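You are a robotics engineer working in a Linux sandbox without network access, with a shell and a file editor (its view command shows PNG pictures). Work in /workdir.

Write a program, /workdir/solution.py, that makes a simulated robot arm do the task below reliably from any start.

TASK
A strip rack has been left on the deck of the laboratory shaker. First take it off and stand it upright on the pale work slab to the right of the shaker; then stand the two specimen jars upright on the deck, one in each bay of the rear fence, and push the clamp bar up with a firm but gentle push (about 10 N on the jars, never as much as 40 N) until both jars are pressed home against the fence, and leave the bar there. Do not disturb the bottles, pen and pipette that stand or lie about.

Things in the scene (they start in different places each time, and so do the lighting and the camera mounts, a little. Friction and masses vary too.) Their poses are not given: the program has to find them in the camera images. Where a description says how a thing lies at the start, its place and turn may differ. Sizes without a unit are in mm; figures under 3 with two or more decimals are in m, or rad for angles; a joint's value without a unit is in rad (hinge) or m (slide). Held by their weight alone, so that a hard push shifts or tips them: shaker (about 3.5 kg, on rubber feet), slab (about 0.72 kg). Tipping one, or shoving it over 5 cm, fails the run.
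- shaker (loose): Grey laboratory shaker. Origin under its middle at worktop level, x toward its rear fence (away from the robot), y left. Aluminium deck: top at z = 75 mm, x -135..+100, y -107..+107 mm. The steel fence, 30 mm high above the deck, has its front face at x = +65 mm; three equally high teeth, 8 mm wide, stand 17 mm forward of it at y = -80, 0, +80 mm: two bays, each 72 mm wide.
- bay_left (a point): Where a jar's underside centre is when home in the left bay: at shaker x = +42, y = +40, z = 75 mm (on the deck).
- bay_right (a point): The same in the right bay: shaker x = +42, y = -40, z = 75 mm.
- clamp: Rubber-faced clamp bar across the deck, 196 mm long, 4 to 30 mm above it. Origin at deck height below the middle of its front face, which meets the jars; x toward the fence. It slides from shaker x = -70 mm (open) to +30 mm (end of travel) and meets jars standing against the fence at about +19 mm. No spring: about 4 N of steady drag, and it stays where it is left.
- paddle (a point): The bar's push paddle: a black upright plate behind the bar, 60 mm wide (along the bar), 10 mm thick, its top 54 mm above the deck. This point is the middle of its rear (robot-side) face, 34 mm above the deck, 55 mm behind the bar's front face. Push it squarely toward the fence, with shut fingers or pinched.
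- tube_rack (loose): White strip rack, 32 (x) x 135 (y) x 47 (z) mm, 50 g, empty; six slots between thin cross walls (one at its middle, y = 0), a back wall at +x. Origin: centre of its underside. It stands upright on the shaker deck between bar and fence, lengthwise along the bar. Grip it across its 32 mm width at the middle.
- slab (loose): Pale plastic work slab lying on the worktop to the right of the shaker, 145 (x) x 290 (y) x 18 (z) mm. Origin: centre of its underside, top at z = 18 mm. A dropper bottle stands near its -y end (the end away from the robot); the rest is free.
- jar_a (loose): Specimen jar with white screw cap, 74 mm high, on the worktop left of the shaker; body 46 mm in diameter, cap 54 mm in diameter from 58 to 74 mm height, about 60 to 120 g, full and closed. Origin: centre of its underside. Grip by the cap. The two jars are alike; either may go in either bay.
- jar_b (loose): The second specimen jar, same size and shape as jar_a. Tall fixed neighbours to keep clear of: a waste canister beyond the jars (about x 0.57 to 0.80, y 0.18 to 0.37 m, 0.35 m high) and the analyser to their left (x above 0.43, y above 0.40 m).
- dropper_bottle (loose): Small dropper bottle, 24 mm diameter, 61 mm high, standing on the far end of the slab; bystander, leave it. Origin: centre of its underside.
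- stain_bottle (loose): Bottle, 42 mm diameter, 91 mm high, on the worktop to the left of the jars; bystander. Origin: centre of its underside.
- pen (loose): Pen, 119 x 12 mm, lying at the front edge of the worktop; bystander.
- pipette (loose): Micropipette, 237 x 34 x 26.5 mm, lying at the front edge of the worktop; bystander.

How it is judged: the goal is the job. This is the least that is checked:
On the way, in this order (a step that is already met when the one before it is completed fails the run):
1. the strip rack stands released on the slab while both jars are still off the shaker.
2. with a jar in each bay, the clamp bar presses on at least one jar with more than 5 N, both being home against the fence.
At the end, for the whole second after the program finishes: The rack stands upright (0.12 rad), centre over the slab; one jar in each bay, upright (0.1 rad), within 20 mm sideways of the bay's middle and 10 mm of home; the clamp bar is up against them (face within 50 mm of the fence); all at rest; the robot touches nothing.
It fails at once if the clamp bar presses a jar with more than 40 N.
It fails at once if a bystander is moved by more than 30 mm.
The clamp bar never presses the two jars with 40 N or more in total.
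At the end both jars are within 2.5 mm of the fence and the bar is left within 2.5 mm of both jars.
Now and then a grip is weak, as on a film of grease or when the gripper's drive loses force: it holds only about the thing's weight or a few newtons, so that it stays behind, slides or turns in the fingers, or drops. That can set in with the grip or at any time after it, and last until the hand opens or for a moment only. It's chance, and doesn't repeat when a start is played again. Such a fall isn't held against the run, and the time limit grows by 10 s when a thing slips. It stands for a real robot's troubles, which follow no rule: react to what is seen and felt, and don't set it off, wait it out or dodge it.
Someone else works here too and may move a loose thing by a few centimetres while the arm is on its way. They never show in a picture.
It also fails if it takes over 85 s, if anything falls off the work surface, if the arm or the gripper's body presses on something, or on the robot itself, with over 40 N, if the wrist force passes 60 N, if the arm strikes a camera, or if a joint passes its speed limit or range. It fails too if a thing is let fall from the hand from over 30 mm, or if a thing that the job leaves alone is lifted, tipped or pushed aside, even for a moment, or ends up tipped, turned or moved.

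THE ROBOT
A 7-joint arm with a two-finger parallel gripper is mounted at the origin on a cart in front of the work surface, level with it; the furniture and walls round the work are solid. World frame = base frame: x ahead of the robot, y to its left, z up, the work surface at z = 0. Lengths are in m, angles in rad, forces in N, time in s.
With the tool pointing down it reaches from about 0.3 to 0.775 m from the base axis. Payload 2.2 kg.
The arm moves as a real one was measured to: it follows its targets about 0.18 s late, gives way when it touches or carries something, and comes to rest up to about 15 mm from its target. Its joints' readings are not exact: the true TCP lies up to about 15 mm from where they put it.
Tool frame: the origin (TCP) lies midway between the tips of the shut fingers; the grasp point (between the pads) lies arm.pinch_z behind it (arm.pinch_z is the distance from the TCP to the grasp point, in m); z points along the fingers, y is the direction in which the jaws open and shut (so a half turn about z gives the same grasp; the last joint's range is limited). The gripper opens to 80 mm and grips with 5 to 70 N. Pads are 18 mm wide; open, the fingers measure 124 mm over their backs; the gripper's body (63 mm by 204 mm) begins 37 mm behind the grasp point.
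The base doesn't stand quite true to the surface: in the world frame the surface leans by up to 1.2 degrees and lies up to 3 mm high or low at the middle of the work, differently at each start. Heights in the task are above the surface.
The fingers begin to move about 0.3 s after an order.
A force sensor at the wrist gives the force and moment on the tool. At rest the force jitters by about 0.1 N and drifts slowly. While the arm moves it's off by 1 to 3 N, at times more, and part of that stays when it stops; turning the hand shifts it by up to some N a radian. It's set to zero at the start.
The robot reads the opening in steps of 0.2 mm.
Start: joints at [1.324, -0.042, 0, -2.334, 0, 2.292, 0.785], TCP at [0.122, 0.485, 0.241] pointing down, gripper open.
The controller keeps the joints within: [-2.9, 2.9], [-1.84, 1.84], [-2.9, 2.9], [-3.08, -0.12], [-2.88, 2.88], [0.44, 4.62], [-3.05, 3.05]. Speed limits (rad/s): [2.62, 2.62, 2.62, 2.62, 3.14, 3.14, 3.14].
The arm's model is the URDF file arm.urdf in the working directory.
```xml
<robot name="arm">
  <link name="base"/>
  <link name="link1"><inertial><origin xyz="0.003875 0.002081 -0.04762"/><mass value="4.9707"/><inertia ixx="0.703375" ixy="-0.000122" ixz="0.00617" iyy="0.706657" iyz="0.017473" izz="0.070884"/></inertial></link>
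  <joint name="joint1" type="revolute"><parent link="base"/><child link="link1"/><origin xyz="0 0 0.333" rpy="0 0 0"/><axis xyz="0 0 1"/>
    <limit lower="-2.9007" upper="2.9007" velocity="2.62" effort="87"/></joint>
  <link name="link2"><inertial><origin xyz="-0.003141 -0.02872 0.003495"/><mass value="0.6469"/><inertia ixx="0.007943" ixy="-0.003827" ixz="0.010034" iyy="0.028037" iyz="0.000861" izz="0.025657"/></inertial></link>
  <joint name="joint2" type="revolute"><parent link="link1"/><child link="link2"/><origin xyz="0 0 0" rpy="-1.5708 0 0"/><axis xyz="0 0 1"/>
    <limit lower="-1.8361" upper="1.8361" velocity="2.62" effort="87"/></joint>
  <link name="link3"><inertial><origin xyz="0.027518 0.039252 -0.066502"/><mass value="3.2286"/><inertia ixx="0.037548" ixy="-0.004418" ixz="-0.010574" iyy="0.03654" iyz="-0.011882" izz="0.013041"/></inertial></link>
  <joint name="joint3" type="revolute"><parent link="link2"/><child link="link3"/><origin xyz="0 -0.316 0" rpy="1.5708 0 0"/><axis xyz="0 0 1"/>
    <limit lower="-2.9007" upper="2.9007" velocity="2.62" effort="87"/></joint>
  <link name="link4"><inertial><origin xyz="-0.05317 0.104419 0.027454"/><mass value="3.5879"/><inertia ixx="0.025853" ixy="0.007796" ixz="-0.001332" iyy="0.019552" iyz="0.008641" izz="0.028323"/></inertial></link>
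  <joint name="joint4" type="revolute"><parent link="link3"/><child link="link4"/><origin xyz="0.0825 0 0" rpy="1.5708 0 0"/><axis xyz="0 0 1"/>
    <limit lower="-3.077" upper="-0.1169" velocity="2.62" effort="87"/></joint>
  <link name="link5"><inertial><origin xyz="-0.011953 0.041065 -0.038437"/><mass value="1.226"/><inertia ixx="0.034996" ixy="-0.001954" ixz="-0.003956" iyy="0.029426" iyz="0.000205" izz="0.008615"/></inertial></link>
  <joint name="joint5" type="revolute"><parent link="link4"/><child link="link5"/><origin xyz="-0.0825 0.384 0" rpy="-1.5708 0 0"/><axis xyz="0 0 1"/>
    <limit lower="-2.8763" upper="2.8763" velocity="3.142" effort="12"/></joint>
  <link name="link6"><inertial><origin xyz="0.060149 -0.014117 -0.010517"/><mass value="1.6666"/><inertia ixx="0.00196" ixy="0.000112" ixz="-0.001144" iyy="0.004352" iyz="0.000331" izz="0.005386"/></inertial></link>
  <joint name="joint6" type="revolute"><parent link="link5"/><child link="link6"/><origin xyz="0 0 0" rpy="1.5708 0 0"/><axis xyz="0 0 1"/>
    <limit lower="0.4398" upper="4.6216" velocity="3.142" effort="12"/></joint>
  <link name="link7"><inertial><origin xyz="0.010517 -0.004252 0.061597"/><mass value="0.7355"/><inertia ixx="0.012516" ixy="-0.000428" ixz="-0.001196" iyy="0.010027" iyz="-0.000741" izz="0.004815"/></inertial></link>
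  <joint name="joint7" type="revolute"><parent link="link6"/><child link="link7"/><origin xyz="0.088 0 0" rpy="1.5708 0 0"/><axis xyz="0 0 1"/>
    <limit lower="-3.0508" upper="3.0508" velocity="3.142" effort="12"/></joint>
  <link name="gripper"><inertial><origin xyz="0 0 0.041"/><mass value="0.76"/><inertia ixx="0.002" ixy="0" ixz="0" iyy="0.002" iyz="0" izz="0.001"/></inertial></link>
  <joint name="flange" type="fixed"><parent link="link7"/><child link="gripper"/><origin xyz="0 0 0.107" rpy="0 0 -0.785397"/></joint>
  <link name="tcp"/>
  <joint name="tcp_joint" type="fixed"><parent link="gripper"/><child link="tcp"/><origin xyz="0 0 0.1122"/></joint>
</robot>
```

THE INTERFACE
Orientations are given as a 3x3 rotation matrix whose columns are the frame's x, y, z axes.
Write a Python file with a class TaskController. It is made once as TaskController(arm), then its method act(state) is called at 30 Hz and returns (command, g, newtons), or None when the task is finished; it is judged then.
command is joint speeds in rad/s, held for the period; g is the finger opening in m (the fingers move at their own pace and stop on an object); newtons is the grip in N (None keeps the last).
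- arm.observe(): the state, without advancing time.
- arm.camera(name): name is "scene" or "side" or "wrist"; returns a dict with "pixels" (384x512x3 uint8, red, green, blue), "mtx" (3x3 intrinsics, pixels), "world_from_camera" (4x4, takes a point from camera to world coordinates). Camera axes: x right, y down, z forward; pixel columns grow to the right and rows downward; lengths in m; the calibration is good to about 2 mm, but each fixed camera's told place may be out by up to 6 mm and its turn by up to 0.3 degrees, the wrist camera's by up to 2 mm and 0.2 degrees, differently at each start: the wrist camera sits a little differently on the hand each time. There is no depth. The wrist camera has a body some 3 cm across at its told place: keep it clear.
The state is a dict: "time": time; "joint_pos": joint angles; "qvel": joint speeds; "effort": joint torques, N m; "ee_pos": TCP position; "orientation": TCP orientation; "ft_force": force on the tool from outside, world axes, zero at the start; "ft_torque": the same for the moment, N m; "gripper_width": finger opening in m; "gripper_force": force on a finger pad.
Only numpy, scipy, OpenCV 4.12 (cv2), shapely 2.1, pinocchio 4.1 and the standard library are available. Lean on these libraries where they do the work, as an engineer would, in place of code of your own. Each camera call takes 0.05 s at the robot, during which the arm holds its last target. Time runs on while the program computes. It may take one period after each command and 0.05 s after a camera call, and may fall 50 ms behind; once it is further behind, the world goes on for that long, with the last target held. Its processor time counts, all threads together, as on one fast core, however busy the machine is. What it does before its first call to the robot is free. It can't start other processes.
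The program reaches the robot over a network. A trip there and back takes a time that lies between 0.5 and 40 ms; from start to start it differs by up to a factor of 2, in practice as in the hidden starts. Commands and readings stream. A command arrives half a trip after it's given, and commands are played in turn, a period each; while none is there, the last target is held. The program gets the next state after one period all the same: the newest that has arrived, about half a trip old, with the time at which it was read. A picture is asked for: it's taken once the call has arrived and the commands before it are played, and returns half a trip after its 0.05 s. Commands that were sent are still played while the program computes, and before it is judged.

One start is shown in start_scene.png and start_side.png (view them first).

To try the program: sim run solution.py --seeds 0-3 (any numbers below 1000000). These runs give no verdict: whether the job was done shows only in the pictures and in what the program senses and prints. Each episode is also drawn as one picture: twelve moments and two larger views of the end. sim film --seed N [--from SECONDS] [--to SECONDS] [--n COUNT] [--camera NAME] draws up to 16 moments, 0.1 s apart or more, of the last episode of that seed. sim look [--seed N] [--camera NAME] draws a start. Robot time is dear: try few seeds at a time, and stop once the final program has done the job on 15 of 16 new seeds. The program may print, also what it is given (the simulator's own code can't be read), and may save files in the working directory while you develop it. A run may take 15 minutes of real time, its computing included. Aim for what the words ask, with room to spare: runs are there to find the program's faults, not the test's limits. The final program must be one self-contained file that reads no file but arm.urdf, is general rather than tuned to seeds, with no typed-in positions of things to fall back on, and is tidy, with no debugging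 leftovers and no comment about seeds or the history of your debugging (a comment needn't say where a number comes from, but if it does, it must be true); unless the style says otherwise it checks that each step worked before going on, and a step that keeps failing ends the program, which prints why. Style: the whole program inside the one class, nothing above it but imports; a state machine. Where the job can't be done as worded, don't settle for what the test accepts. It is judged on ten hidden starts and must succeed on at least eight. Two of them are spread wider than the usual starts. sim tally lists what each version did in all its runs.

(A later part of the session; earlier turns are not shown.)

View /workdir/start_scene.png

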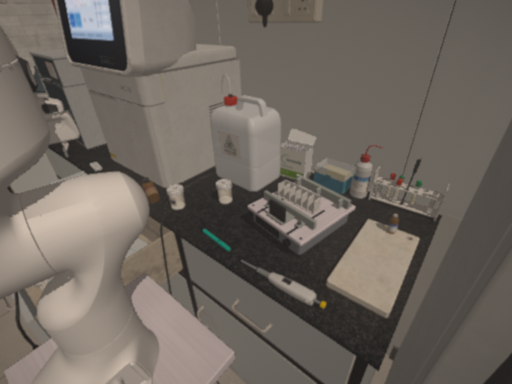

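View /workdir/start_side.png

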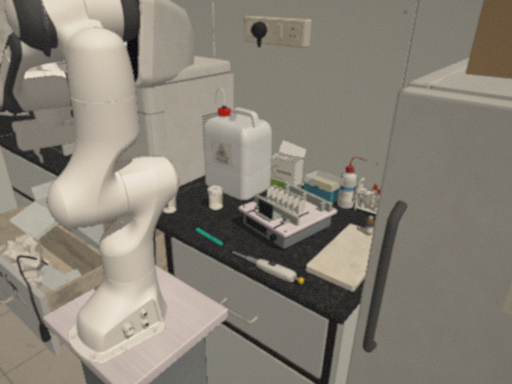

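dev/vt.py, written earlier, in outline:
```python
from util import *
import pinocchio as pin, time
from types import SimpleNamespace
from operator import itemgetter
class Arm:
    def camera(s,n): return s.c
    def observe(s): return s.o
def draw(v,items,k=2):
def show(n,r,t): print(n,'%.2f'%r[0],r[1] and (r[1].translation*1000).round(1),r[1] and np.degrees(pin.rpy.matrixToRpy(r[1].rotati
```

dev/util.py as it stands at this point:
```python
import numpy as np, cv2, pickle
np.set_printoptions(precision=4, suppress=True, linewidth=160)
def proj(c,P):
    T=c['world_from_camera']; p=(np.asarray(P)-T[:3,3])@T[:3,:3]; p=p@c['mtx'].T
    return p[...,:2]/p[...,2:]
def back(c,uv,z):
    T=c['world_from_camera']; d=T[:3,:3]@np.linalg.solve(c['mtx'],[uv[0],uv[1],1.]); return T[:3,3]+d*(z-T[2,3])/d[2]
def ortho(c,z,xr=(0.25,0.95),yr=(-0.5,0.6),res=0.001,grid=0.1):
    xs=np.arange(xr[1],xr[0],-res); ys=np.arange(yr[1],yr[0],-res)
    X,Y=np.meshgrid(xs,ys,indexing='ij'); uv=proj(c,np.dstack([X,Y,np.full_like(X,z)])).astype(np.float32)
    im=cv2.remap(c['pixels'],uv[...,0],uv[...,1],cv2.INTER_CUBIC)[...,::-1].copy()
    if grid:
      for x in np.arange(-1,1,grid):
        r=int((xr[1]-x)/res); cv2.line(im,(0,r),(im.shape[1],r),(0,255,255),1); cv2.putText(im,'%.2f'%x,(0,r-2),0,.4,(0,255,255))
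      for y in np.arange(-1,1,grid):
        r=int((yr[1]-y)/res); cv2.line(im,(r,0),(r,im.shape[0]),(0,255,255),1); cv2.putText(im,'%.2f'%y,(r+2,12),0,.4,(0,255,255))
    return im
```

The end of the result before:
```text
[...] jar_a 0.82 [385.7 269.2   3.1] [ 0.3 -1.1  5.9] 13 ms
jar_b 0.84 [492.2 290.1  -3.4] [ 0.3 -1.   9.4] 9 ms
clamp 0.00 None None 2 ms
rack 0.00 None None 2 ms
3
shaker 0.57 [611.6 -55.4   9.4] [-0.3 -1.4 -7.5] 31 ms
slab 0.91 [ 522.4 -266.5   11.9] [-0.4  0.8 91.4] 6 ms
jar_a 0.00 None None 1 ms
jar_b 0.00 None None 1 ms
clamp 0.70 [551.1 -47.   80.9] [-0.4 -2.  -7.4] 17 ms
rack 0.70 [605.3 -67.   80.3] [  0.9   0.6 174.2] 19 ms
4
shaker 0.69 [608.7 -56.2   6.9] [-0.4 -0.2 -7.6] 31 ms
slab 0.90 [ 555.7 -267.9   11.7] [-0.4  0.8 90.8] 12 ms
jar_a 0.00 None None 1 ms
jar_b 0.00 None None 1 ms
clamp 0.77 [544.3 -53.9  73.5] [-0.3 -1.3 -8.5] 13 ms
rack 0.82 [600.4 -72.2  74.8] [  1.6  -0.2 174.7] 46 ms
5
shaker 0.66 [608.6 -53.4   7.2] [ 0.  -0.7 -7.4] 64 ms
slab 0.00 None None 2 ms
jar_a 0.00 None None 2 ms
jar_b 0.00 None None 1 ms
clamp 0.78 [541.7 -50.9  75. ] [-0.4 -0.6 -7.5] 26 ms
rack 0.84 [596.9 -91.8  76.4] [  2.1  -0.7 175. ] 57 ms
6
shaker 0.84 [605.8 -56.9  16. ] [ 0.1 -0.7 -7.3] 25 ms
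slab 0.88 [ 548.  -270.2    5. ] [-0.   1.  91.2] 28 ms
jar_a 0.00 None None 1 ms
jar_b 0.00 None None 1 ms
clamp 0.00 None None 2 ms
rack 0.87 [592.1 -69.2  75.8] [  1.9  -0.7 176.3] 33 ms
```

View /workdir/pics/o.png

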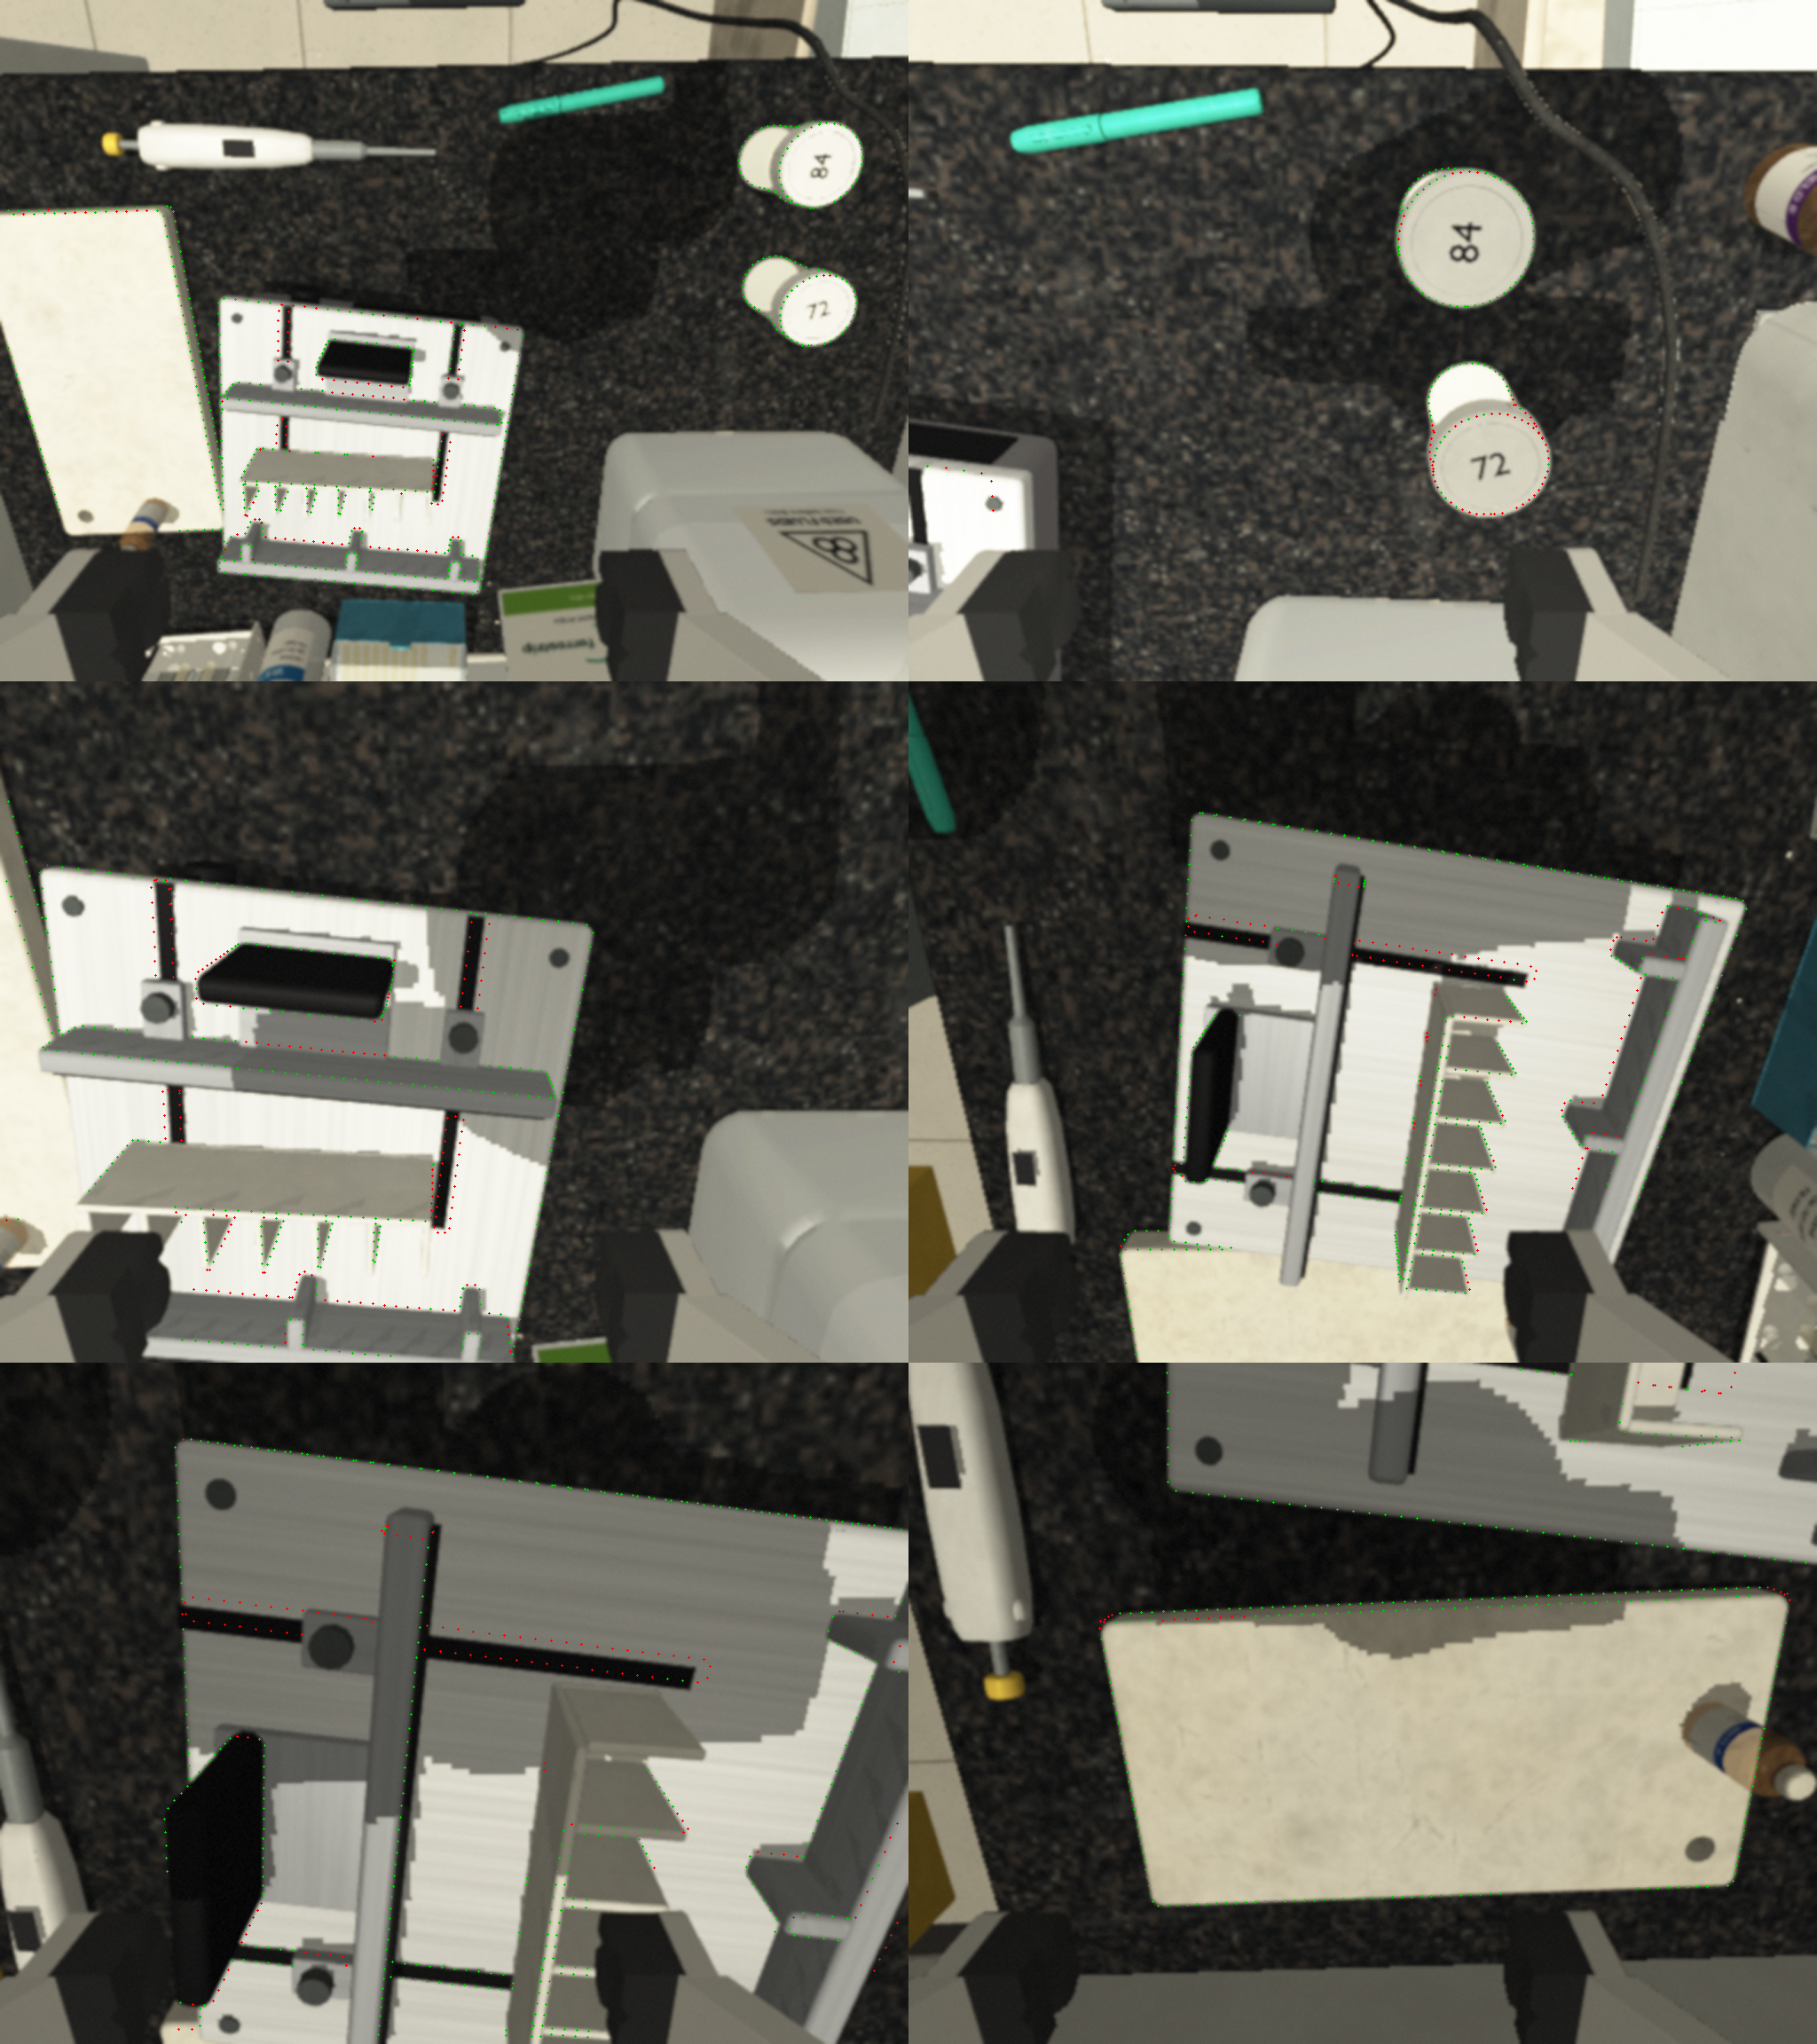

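```bash
cd /workdir/dev; ls; cat > calib.py <<'E'
from vt import *
cv2.setNumThreads(1)
log,sh=pickle.load(open('../data/p1_255793.pkl','rb'))
v=V(); v.arm=Arm(); v.shapes=v._make_shapes()
F=lambda p,y:v._frame(np.array(p)/1000,np.radians(y))
views=[]
for i,s,c,r in((1,[612,-62,8],[553,-53,81],[606,-73.5,83]),(3,[611,-55,7],[551,-47,81],[605,-67,80]),(4,[608.7,-56,3],[544,-54,74],[600,-72,75]),(5,[608,-54,3],[542,-51,75],[598,-70,75])):
    v.arm.c=sh[i][1]['wrist']; v.arm.o=sh[i][2]; v._take_picture()
    views.append((v.view,dict(shaker=F(s,-7.6),clamp=F(c,-7.6),rack=F(r,174.6)),v.arm.c))
box=v._box
P=dict(dx0=-135,dx1=100,dy=107,dz=70,fx=77,fy=100,sy=60,sw=3,se=15,bx=-12,by=98,p0=8,pw=30,rx=16,ry=66.3,rt=1.2,rb=2.5,rh=47)
def build(P):
    p=SimpleNamespace(**P)
    v.shapes['shaker']=[box((p.dx0,p.dx1),(-p.dy,p.dy),(p.dz,75),.9),box((p.dx0,p.dx1),(-p.dy,p.dy),(0,p.dz),.3,False),box((65,p.fx),(-p.fy,p.fy),(75,105),.7),*(box((48,65),(y-4,y+4),(75,105),.7) for y in(-80,0,80)),*(box((-134,p.se),(y-p.sw,y+p.sw),(74,75.2),.05) for y in(-p.sy,p.sy))]
    v.shapes['clamp']=[box((p.bx,0),(-p.by,p.by),(4,30),.7),box((-55,-45),(-p.pw,p.pw),(p.p0,54),.03),box((-57,p.bx),(-31,31),(0,p.p0),.8,False),*(box((-34,-12),(y-8,y+8),(0,10),np.nan,False) for y in(-60,60))]
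    v.shapes['rack']=[box((p.rx-p.rb,p.rx),(-p.ry-p.rt,p.ry+p.rt),(0,p.rh),.9),box((-p.rx,p.rx),(-p.ry-p.rt,p.ry+p.rt),(0,2.5),.9),*(box((-p.rx,p.rx),(y-p.rt,y+p.rt),(0,p.rh),.9) for y in np.linspace(-p.ry,p.ry,7))]
def score(P,n,upd=False):
    build(P); S=0
    for vw,ps,c in views:
        v.view=vw; v.poses=ps; r=v._refine(n,ps[n]); S+=r[0]
        if upd: ps[n]=r[1]; show(n,r,0)
    return S/4
for it,st in enumerate((2,1,.5)):
  for n,ks in(('shaker','dy dx0 dx1 dz fx fy sy sw se'),('clamp','bx by p0 pw'),('rack','rx ry rt rb')):
    for k in ks.split():
        d=st*(.3 if k in('sw','rt','rb') else 1)
        P[k]=max((P[k]+d*j for j in(0,-1,1,-2,2)),key=lambda x:score({**P,k:x},n))
    print(n,score(P,n,True))
  print(P)
I=[]
for vw,ps,c in views: v.view=vw; v.poses=ps; v.arm.c=c; I.append(draw(v,ps.items()))
cv2.imwrite('../pics/o.png',np.vstack([np.hstack(I[i:i+2]) for i in (0,2)]))
E
OMP_NUM_THREADS=1 python3 calib.py | tail -17
```

View /workdir/pics/o.png

```text
armsim.py
deck.py
geo.py
ident.py
probe0.py
probe1.py
util.py
vis_part.py
vt.py
{'dx0': -135, 'dx1': 98, 'dy': 107, 'dz': 72, 'fx': 75, 'fy': 101, 'sy': 60, 'sw': 3.3, 'se': 14, 'bx': -9, 'by': 102, 'p0': 9, 'pw': 30, 'rx': 15, 'ry': 67.3, 'rt': 1.2, 'rb': 2.8, 'rh': 47}
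shaker 0.87 [615.5 -63.2  11.5] [-0.6 -2.2 -7.8] 8406 ms
shaker 0.77 [613.1 -56.    9.5] [-0.7 -2.  -7.5] 8423 ms
shaker 0.78 [609.7 -57.    8.8] [-0.6 -0.4 -7.6] 8440 ms
shaker 0.86 [608.5 -54.7   7.4] [-0.5 -0.3 -7.4] 8454 ms
shaker 0.821380455146486
clamp 0.91 [555.8 -53.6  71.2] [-0.1  0.  -7.6] 9078 ms
clamp 0.80 [552.5 -48.2  71.5] [-0.4 -0.6 -7.4] 9084 ms
clamp 0.77 [543.  -54.   70.3] [ 0.   0.2 -7.6] 9091 ms
clamp 0.85 [541.8 -50.7  74.2] [ 0.1 -0.7 -7.5] 9098 ms
clamp 0.8336747760741311
rack 0.92 [607.5 -74.   78.8] [  0.3  -0.1 174.7] 9985 ms
rack 0.84 [605.6 -67.8  77.8] [  1.1  -0.3 174.7] 9996 ms
rack 0.88 [599.1 -68.8  77.5] [ -0.2  -0.5 175.3] 10008 ms
rack 0.91 [597.7 -66.4  77.3] [  0.   -0.7 175.4] 10019 ms
rack 0.8875971036079853
{'dx0': -135.5, 'dx1': 97.5, 'dy': 107.5, 'dz': 72.5, 'fx': 75.0, 'fy': 101.0, 'sy': 60.0, 'sw': 3.3, 'se': 14.0, 'bx': -9.5, 'by': 102.5, 'p0': 10.0, 'pw': 30.0, 'rx': 15.0, 'ry': 67.3, 'rt': 1.2, 'rb': 2.65, 'rh': 47}
```

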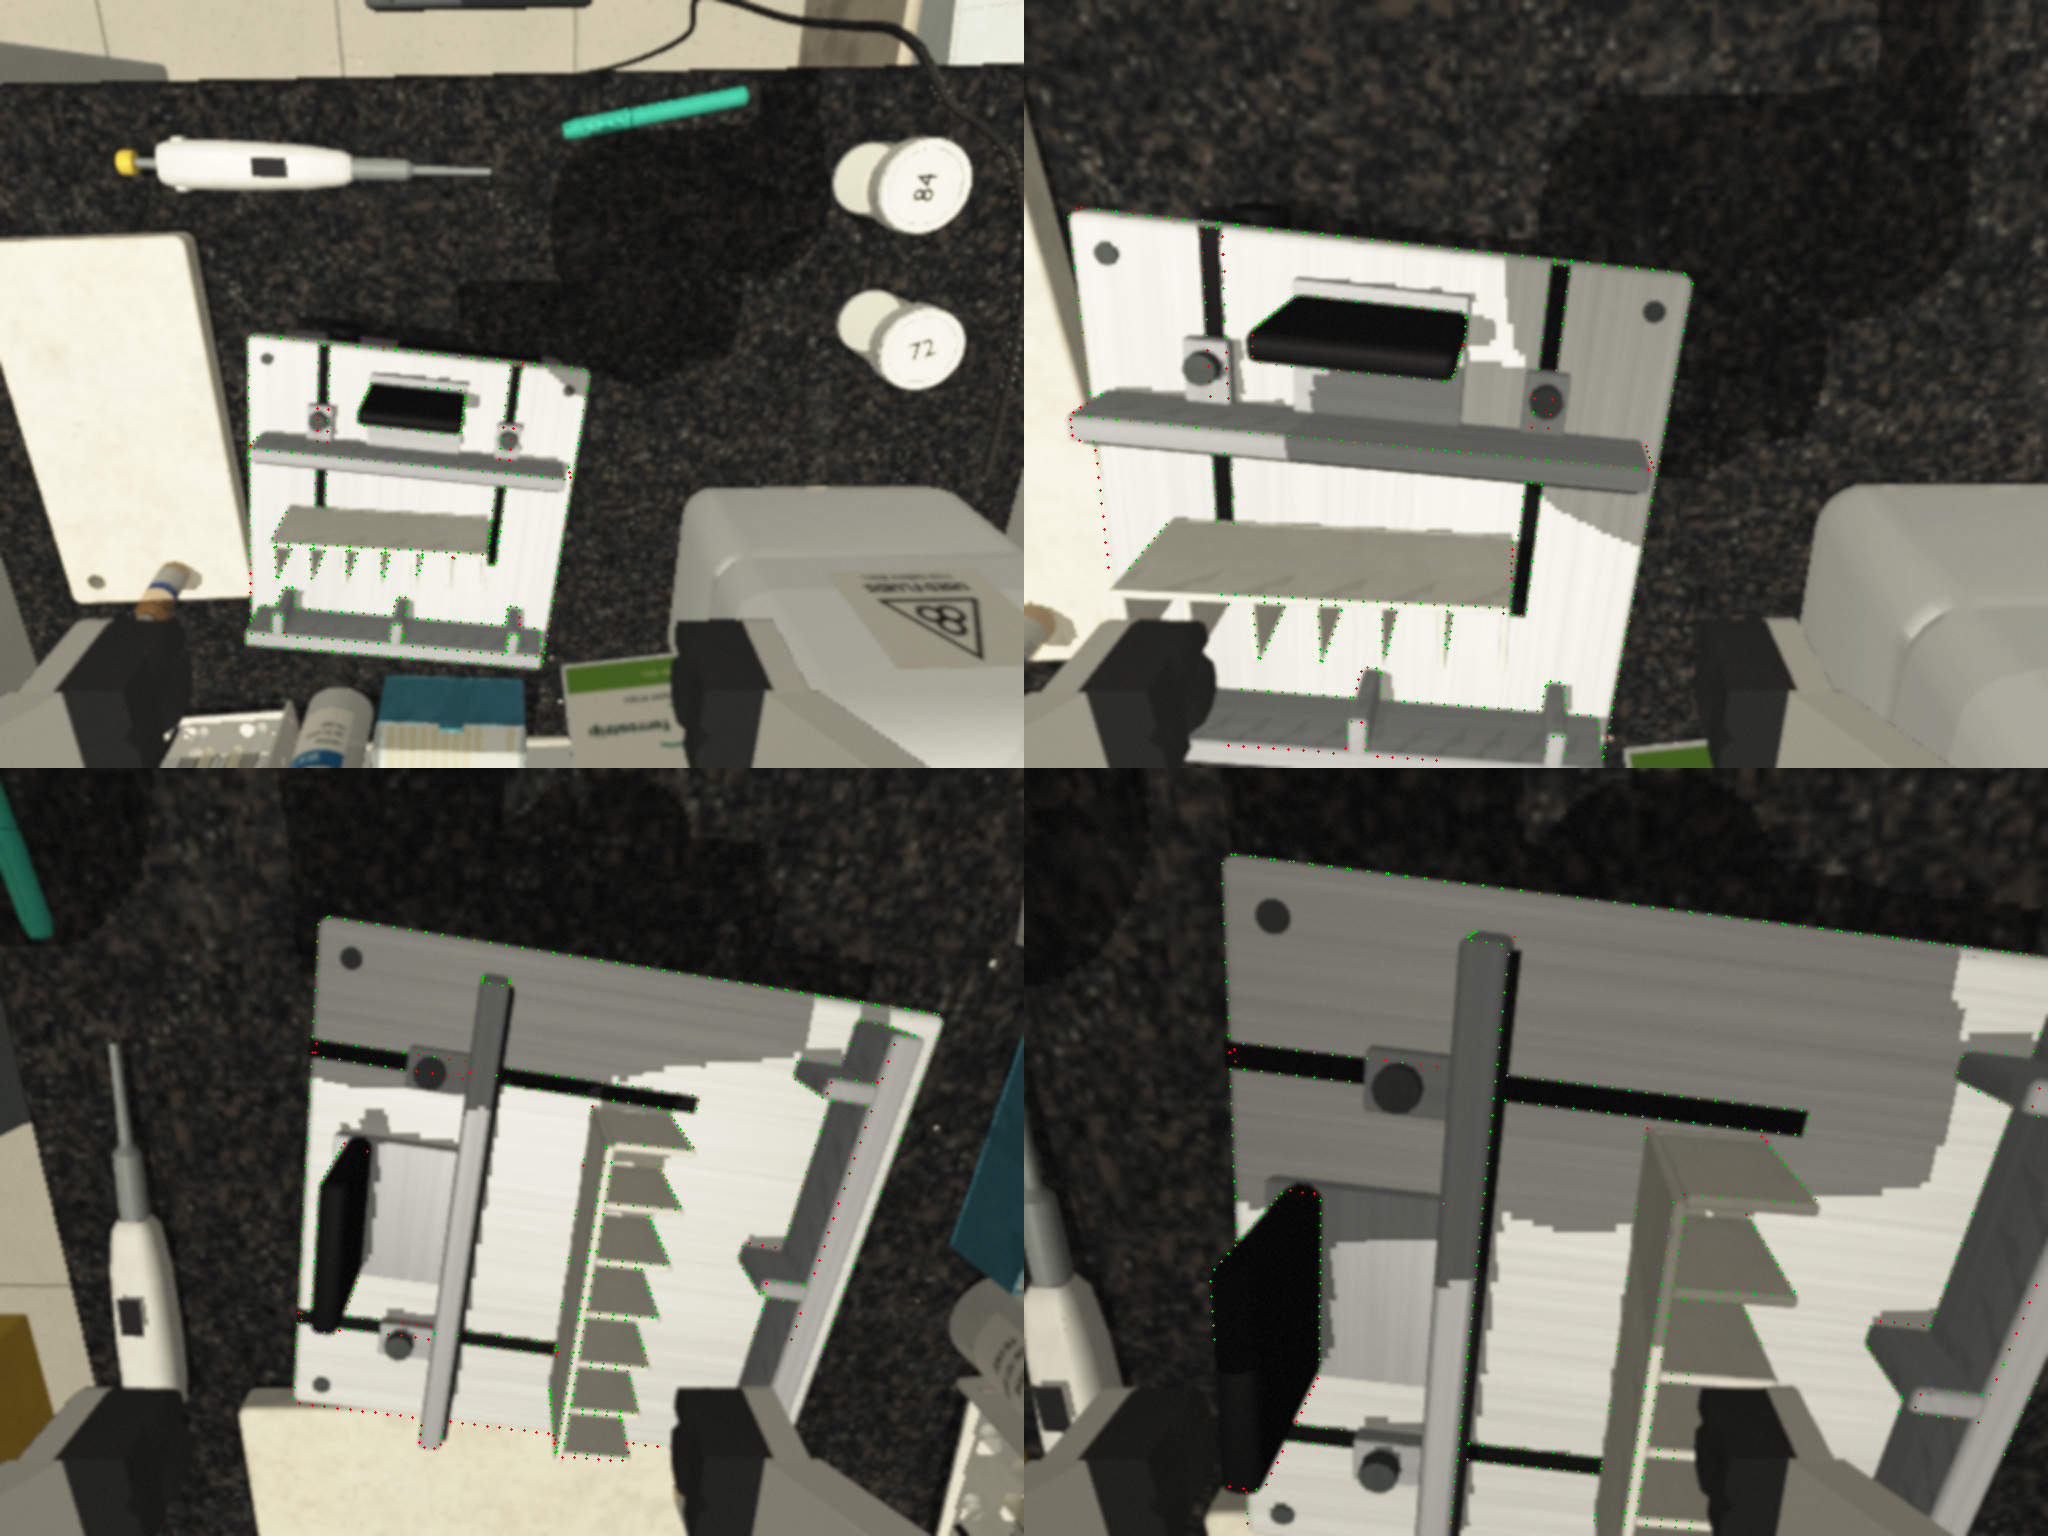

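```bash
cd /workdir/dev; sed '/^for it,st in/,$d' calib.py > calib2.py; cat >> calib2.py <<'E'
from scipy.optimize import least_squares
P.update({'dx0': -135.5, 'dx1': 99, 'dy': 107.5, 'dz': 72, 'fx': 75.0, 'fy': 101.0, 'sy': 60.0, 'sw': 3.3, 'se': 14.0, 'bx': -11, 'by': 100, 'p0': 10.0, 'pw': 30.0, 'rx': 15.5, 'ry': 67, 'rt': 1.2, 'rb': 2.65, 'rh': 47})
for _ in range(2):
  for n in('shaker','clamp','rack'):
    build(P)
    for vw,ps,c in views: v.view=vw; v.poses=ps; ps[n]=v._refine(n,ps[n])[1]
ks='dx0 dx1 dy fx fy sy sw se bx by p0 pw rx ry rt rb'.split()
rel=np.array([-64,-8,-14,182.5])
for it in range(4):
    build(P); obs=[]
    for vi,(vw,ps,c) in enumerate(views):
        v.view=vw; v.poses=ps
        for n in ps:
            pts,N=v._visible_edges(n,ps[n]); px=v._project(v._at(ps[n],pts)); o,w=v._edge_offsets(px,N,3)
            C=np.array([p.centre for p in v.shapes[n]]); H=np.array([p.half for p in v.shapes[n]])
            U=(pts[:,None]-C)/H; S=np.sort(abs(U),2); idx=(abs(S[...,2]-1)+abs(S[...,1]-1)).round(6).argmin(1)
            obs.append((vi,n,idx,U[np.arange(len(U)),idx],px+o[:,None]*N,N,w))
    def poses(x,vi):
        s=views[vi][1]['shaker']*pin.exp6(x[20+6*vi:26+6*vi]/1000); r=x[16:20]
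        return dict(shaker=s,clamp=s*F([r[0],0,75],0),rack=s*F([r[1],r[2],75],r[3]))
    def res(x):
        build({**P,**dict(zip(ks,x))}); out=[]
        for vi,n,idx,U,t,N,w in obs:
            C=np.array([p.centre for p in v.shapes[n]]); H=np.array([p.half for p in v.shapes[n]]); v.view=views[vi][0]
            out.append(((v._project(v._at(poses(x,vi)[n],C[idx]+U*H[idx]))-t)*N).sum(1)*w)
        return np.concatenate(out)
    r=least_squares(res,np.r_[[P[k] for k in ks],rel,np.zeros(24)],loss='cauchy',f_scale=.7,diff_step=None); x=r.x
    P.update(zip(ks,x.round(2).tolist())); rel=x[16:20]
    for vi in range(4): views[vi][1].update(poses(x,vi))
    print(P,rel,np.median(abs(r.fun)))
for vw,ps,c in views: show('sh',(0,ps['shaker']),0)
E
OMP_NUM_THREADS=1 python3 calib2.py
python3 -c "
from util import *
log,sh=pickle.load(open('../data/p1_255793.pkl','rb'))
cv2.imwrite('../pics/o.png',np.hstack([cv2.resize(sh[5][1][n]['pixels'][...,::-1],None,fx=2,fy=2,interpolation=cv2.INTER_CUBIC) for n in('scene','side')]))"
```

View /workdir/pics/o.png

```text
{'dx0': -143.42, 'dx1': 98.61, 'dy': 111.41, 'dz': 72, 'fx': 76.1, 'fy': 104.9, 'sy': 61.78, 'sw': 3.5, 'se': 12.63, 'bx': -9.82, 'by': 100.7, 'p0': 11.28, 'pw': 29.82, 'rx': 15.16, 'ry': 67.91, 'rt': 1.39, 'rb': 2.86, 'rh': 47} [-69.3104 -10.2853 -12.6737 182.3259] 0.3045891564065249
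{'dx0': -143.28, 'dx1': 98.94, 'dy': 111.32, 'dz': 72, 'fx': 76.3, 'fy': 104.85, 'sy': 61.68, 'sw': 3.49, 'se': 12.67, 'bx': -9.89, 'by': 100.54, 'p0': 10.96, 'pw': 29.4, 'rx': 15.46, 'ry': 67.71, 'rt': 1.31, 'rb': 3.36, 'rh': 47} [-69.2408 -10.5473 -12.624  182.4241] 0.3496926277284169
{'dx0': -143.36, 'dx1': 98.95, 'dy': 111.36, 'dz': 72, 'fx': 76.33, 'fy': 104.86, 'sy': 61.71, 'sw': 3.49, 'se': 12.59, 'bx': -9.87, 'by': 100.55, 'p0': 10.97, 'pw': 29.67, 'rx': 15.48, 'ry': 67.71, 'rt': 1.33, 'rb': 3.37, 'rh': 47} [-69.3563 -10.6087 -12.6273 182.4355] 0.34253641888361414
{'dx0': -143.24, 'dx1': 98.98, 'dy': 111.31, 'dz': 72, 'fx': 76.34, 'fy': 104.81, 'sy': 61.68, 'sw': 3.49, 'se': 12.63, 'bx': -9.89, 'by': 100.52, 'p0': 10.98, 'pw': 29.38, 'rx': 15.46, 'ry': 67.66, 'rt': 1.33, 'rb': 3.35, 'rh': 47} [-69.2471 -10.5649 -12.6165 182.4249] 0.3503421522723455
sh 0.00 [625.9 -66.6  -2. ] [-1.1 -1.1 -8.1] 3313 ms
sh 0.00 [620.6 -59.3   1.9] [-1.3 -0.9 -7.7] 3313 ms
sh 0.00 [614.4 -62.7  -1.6] [-0.8 -1.1 -7.5] 3313 ms
sh 0.00 [612.4 -60.5   1.4] [-1.6 -1.2 -7.4] 3313 ms
```

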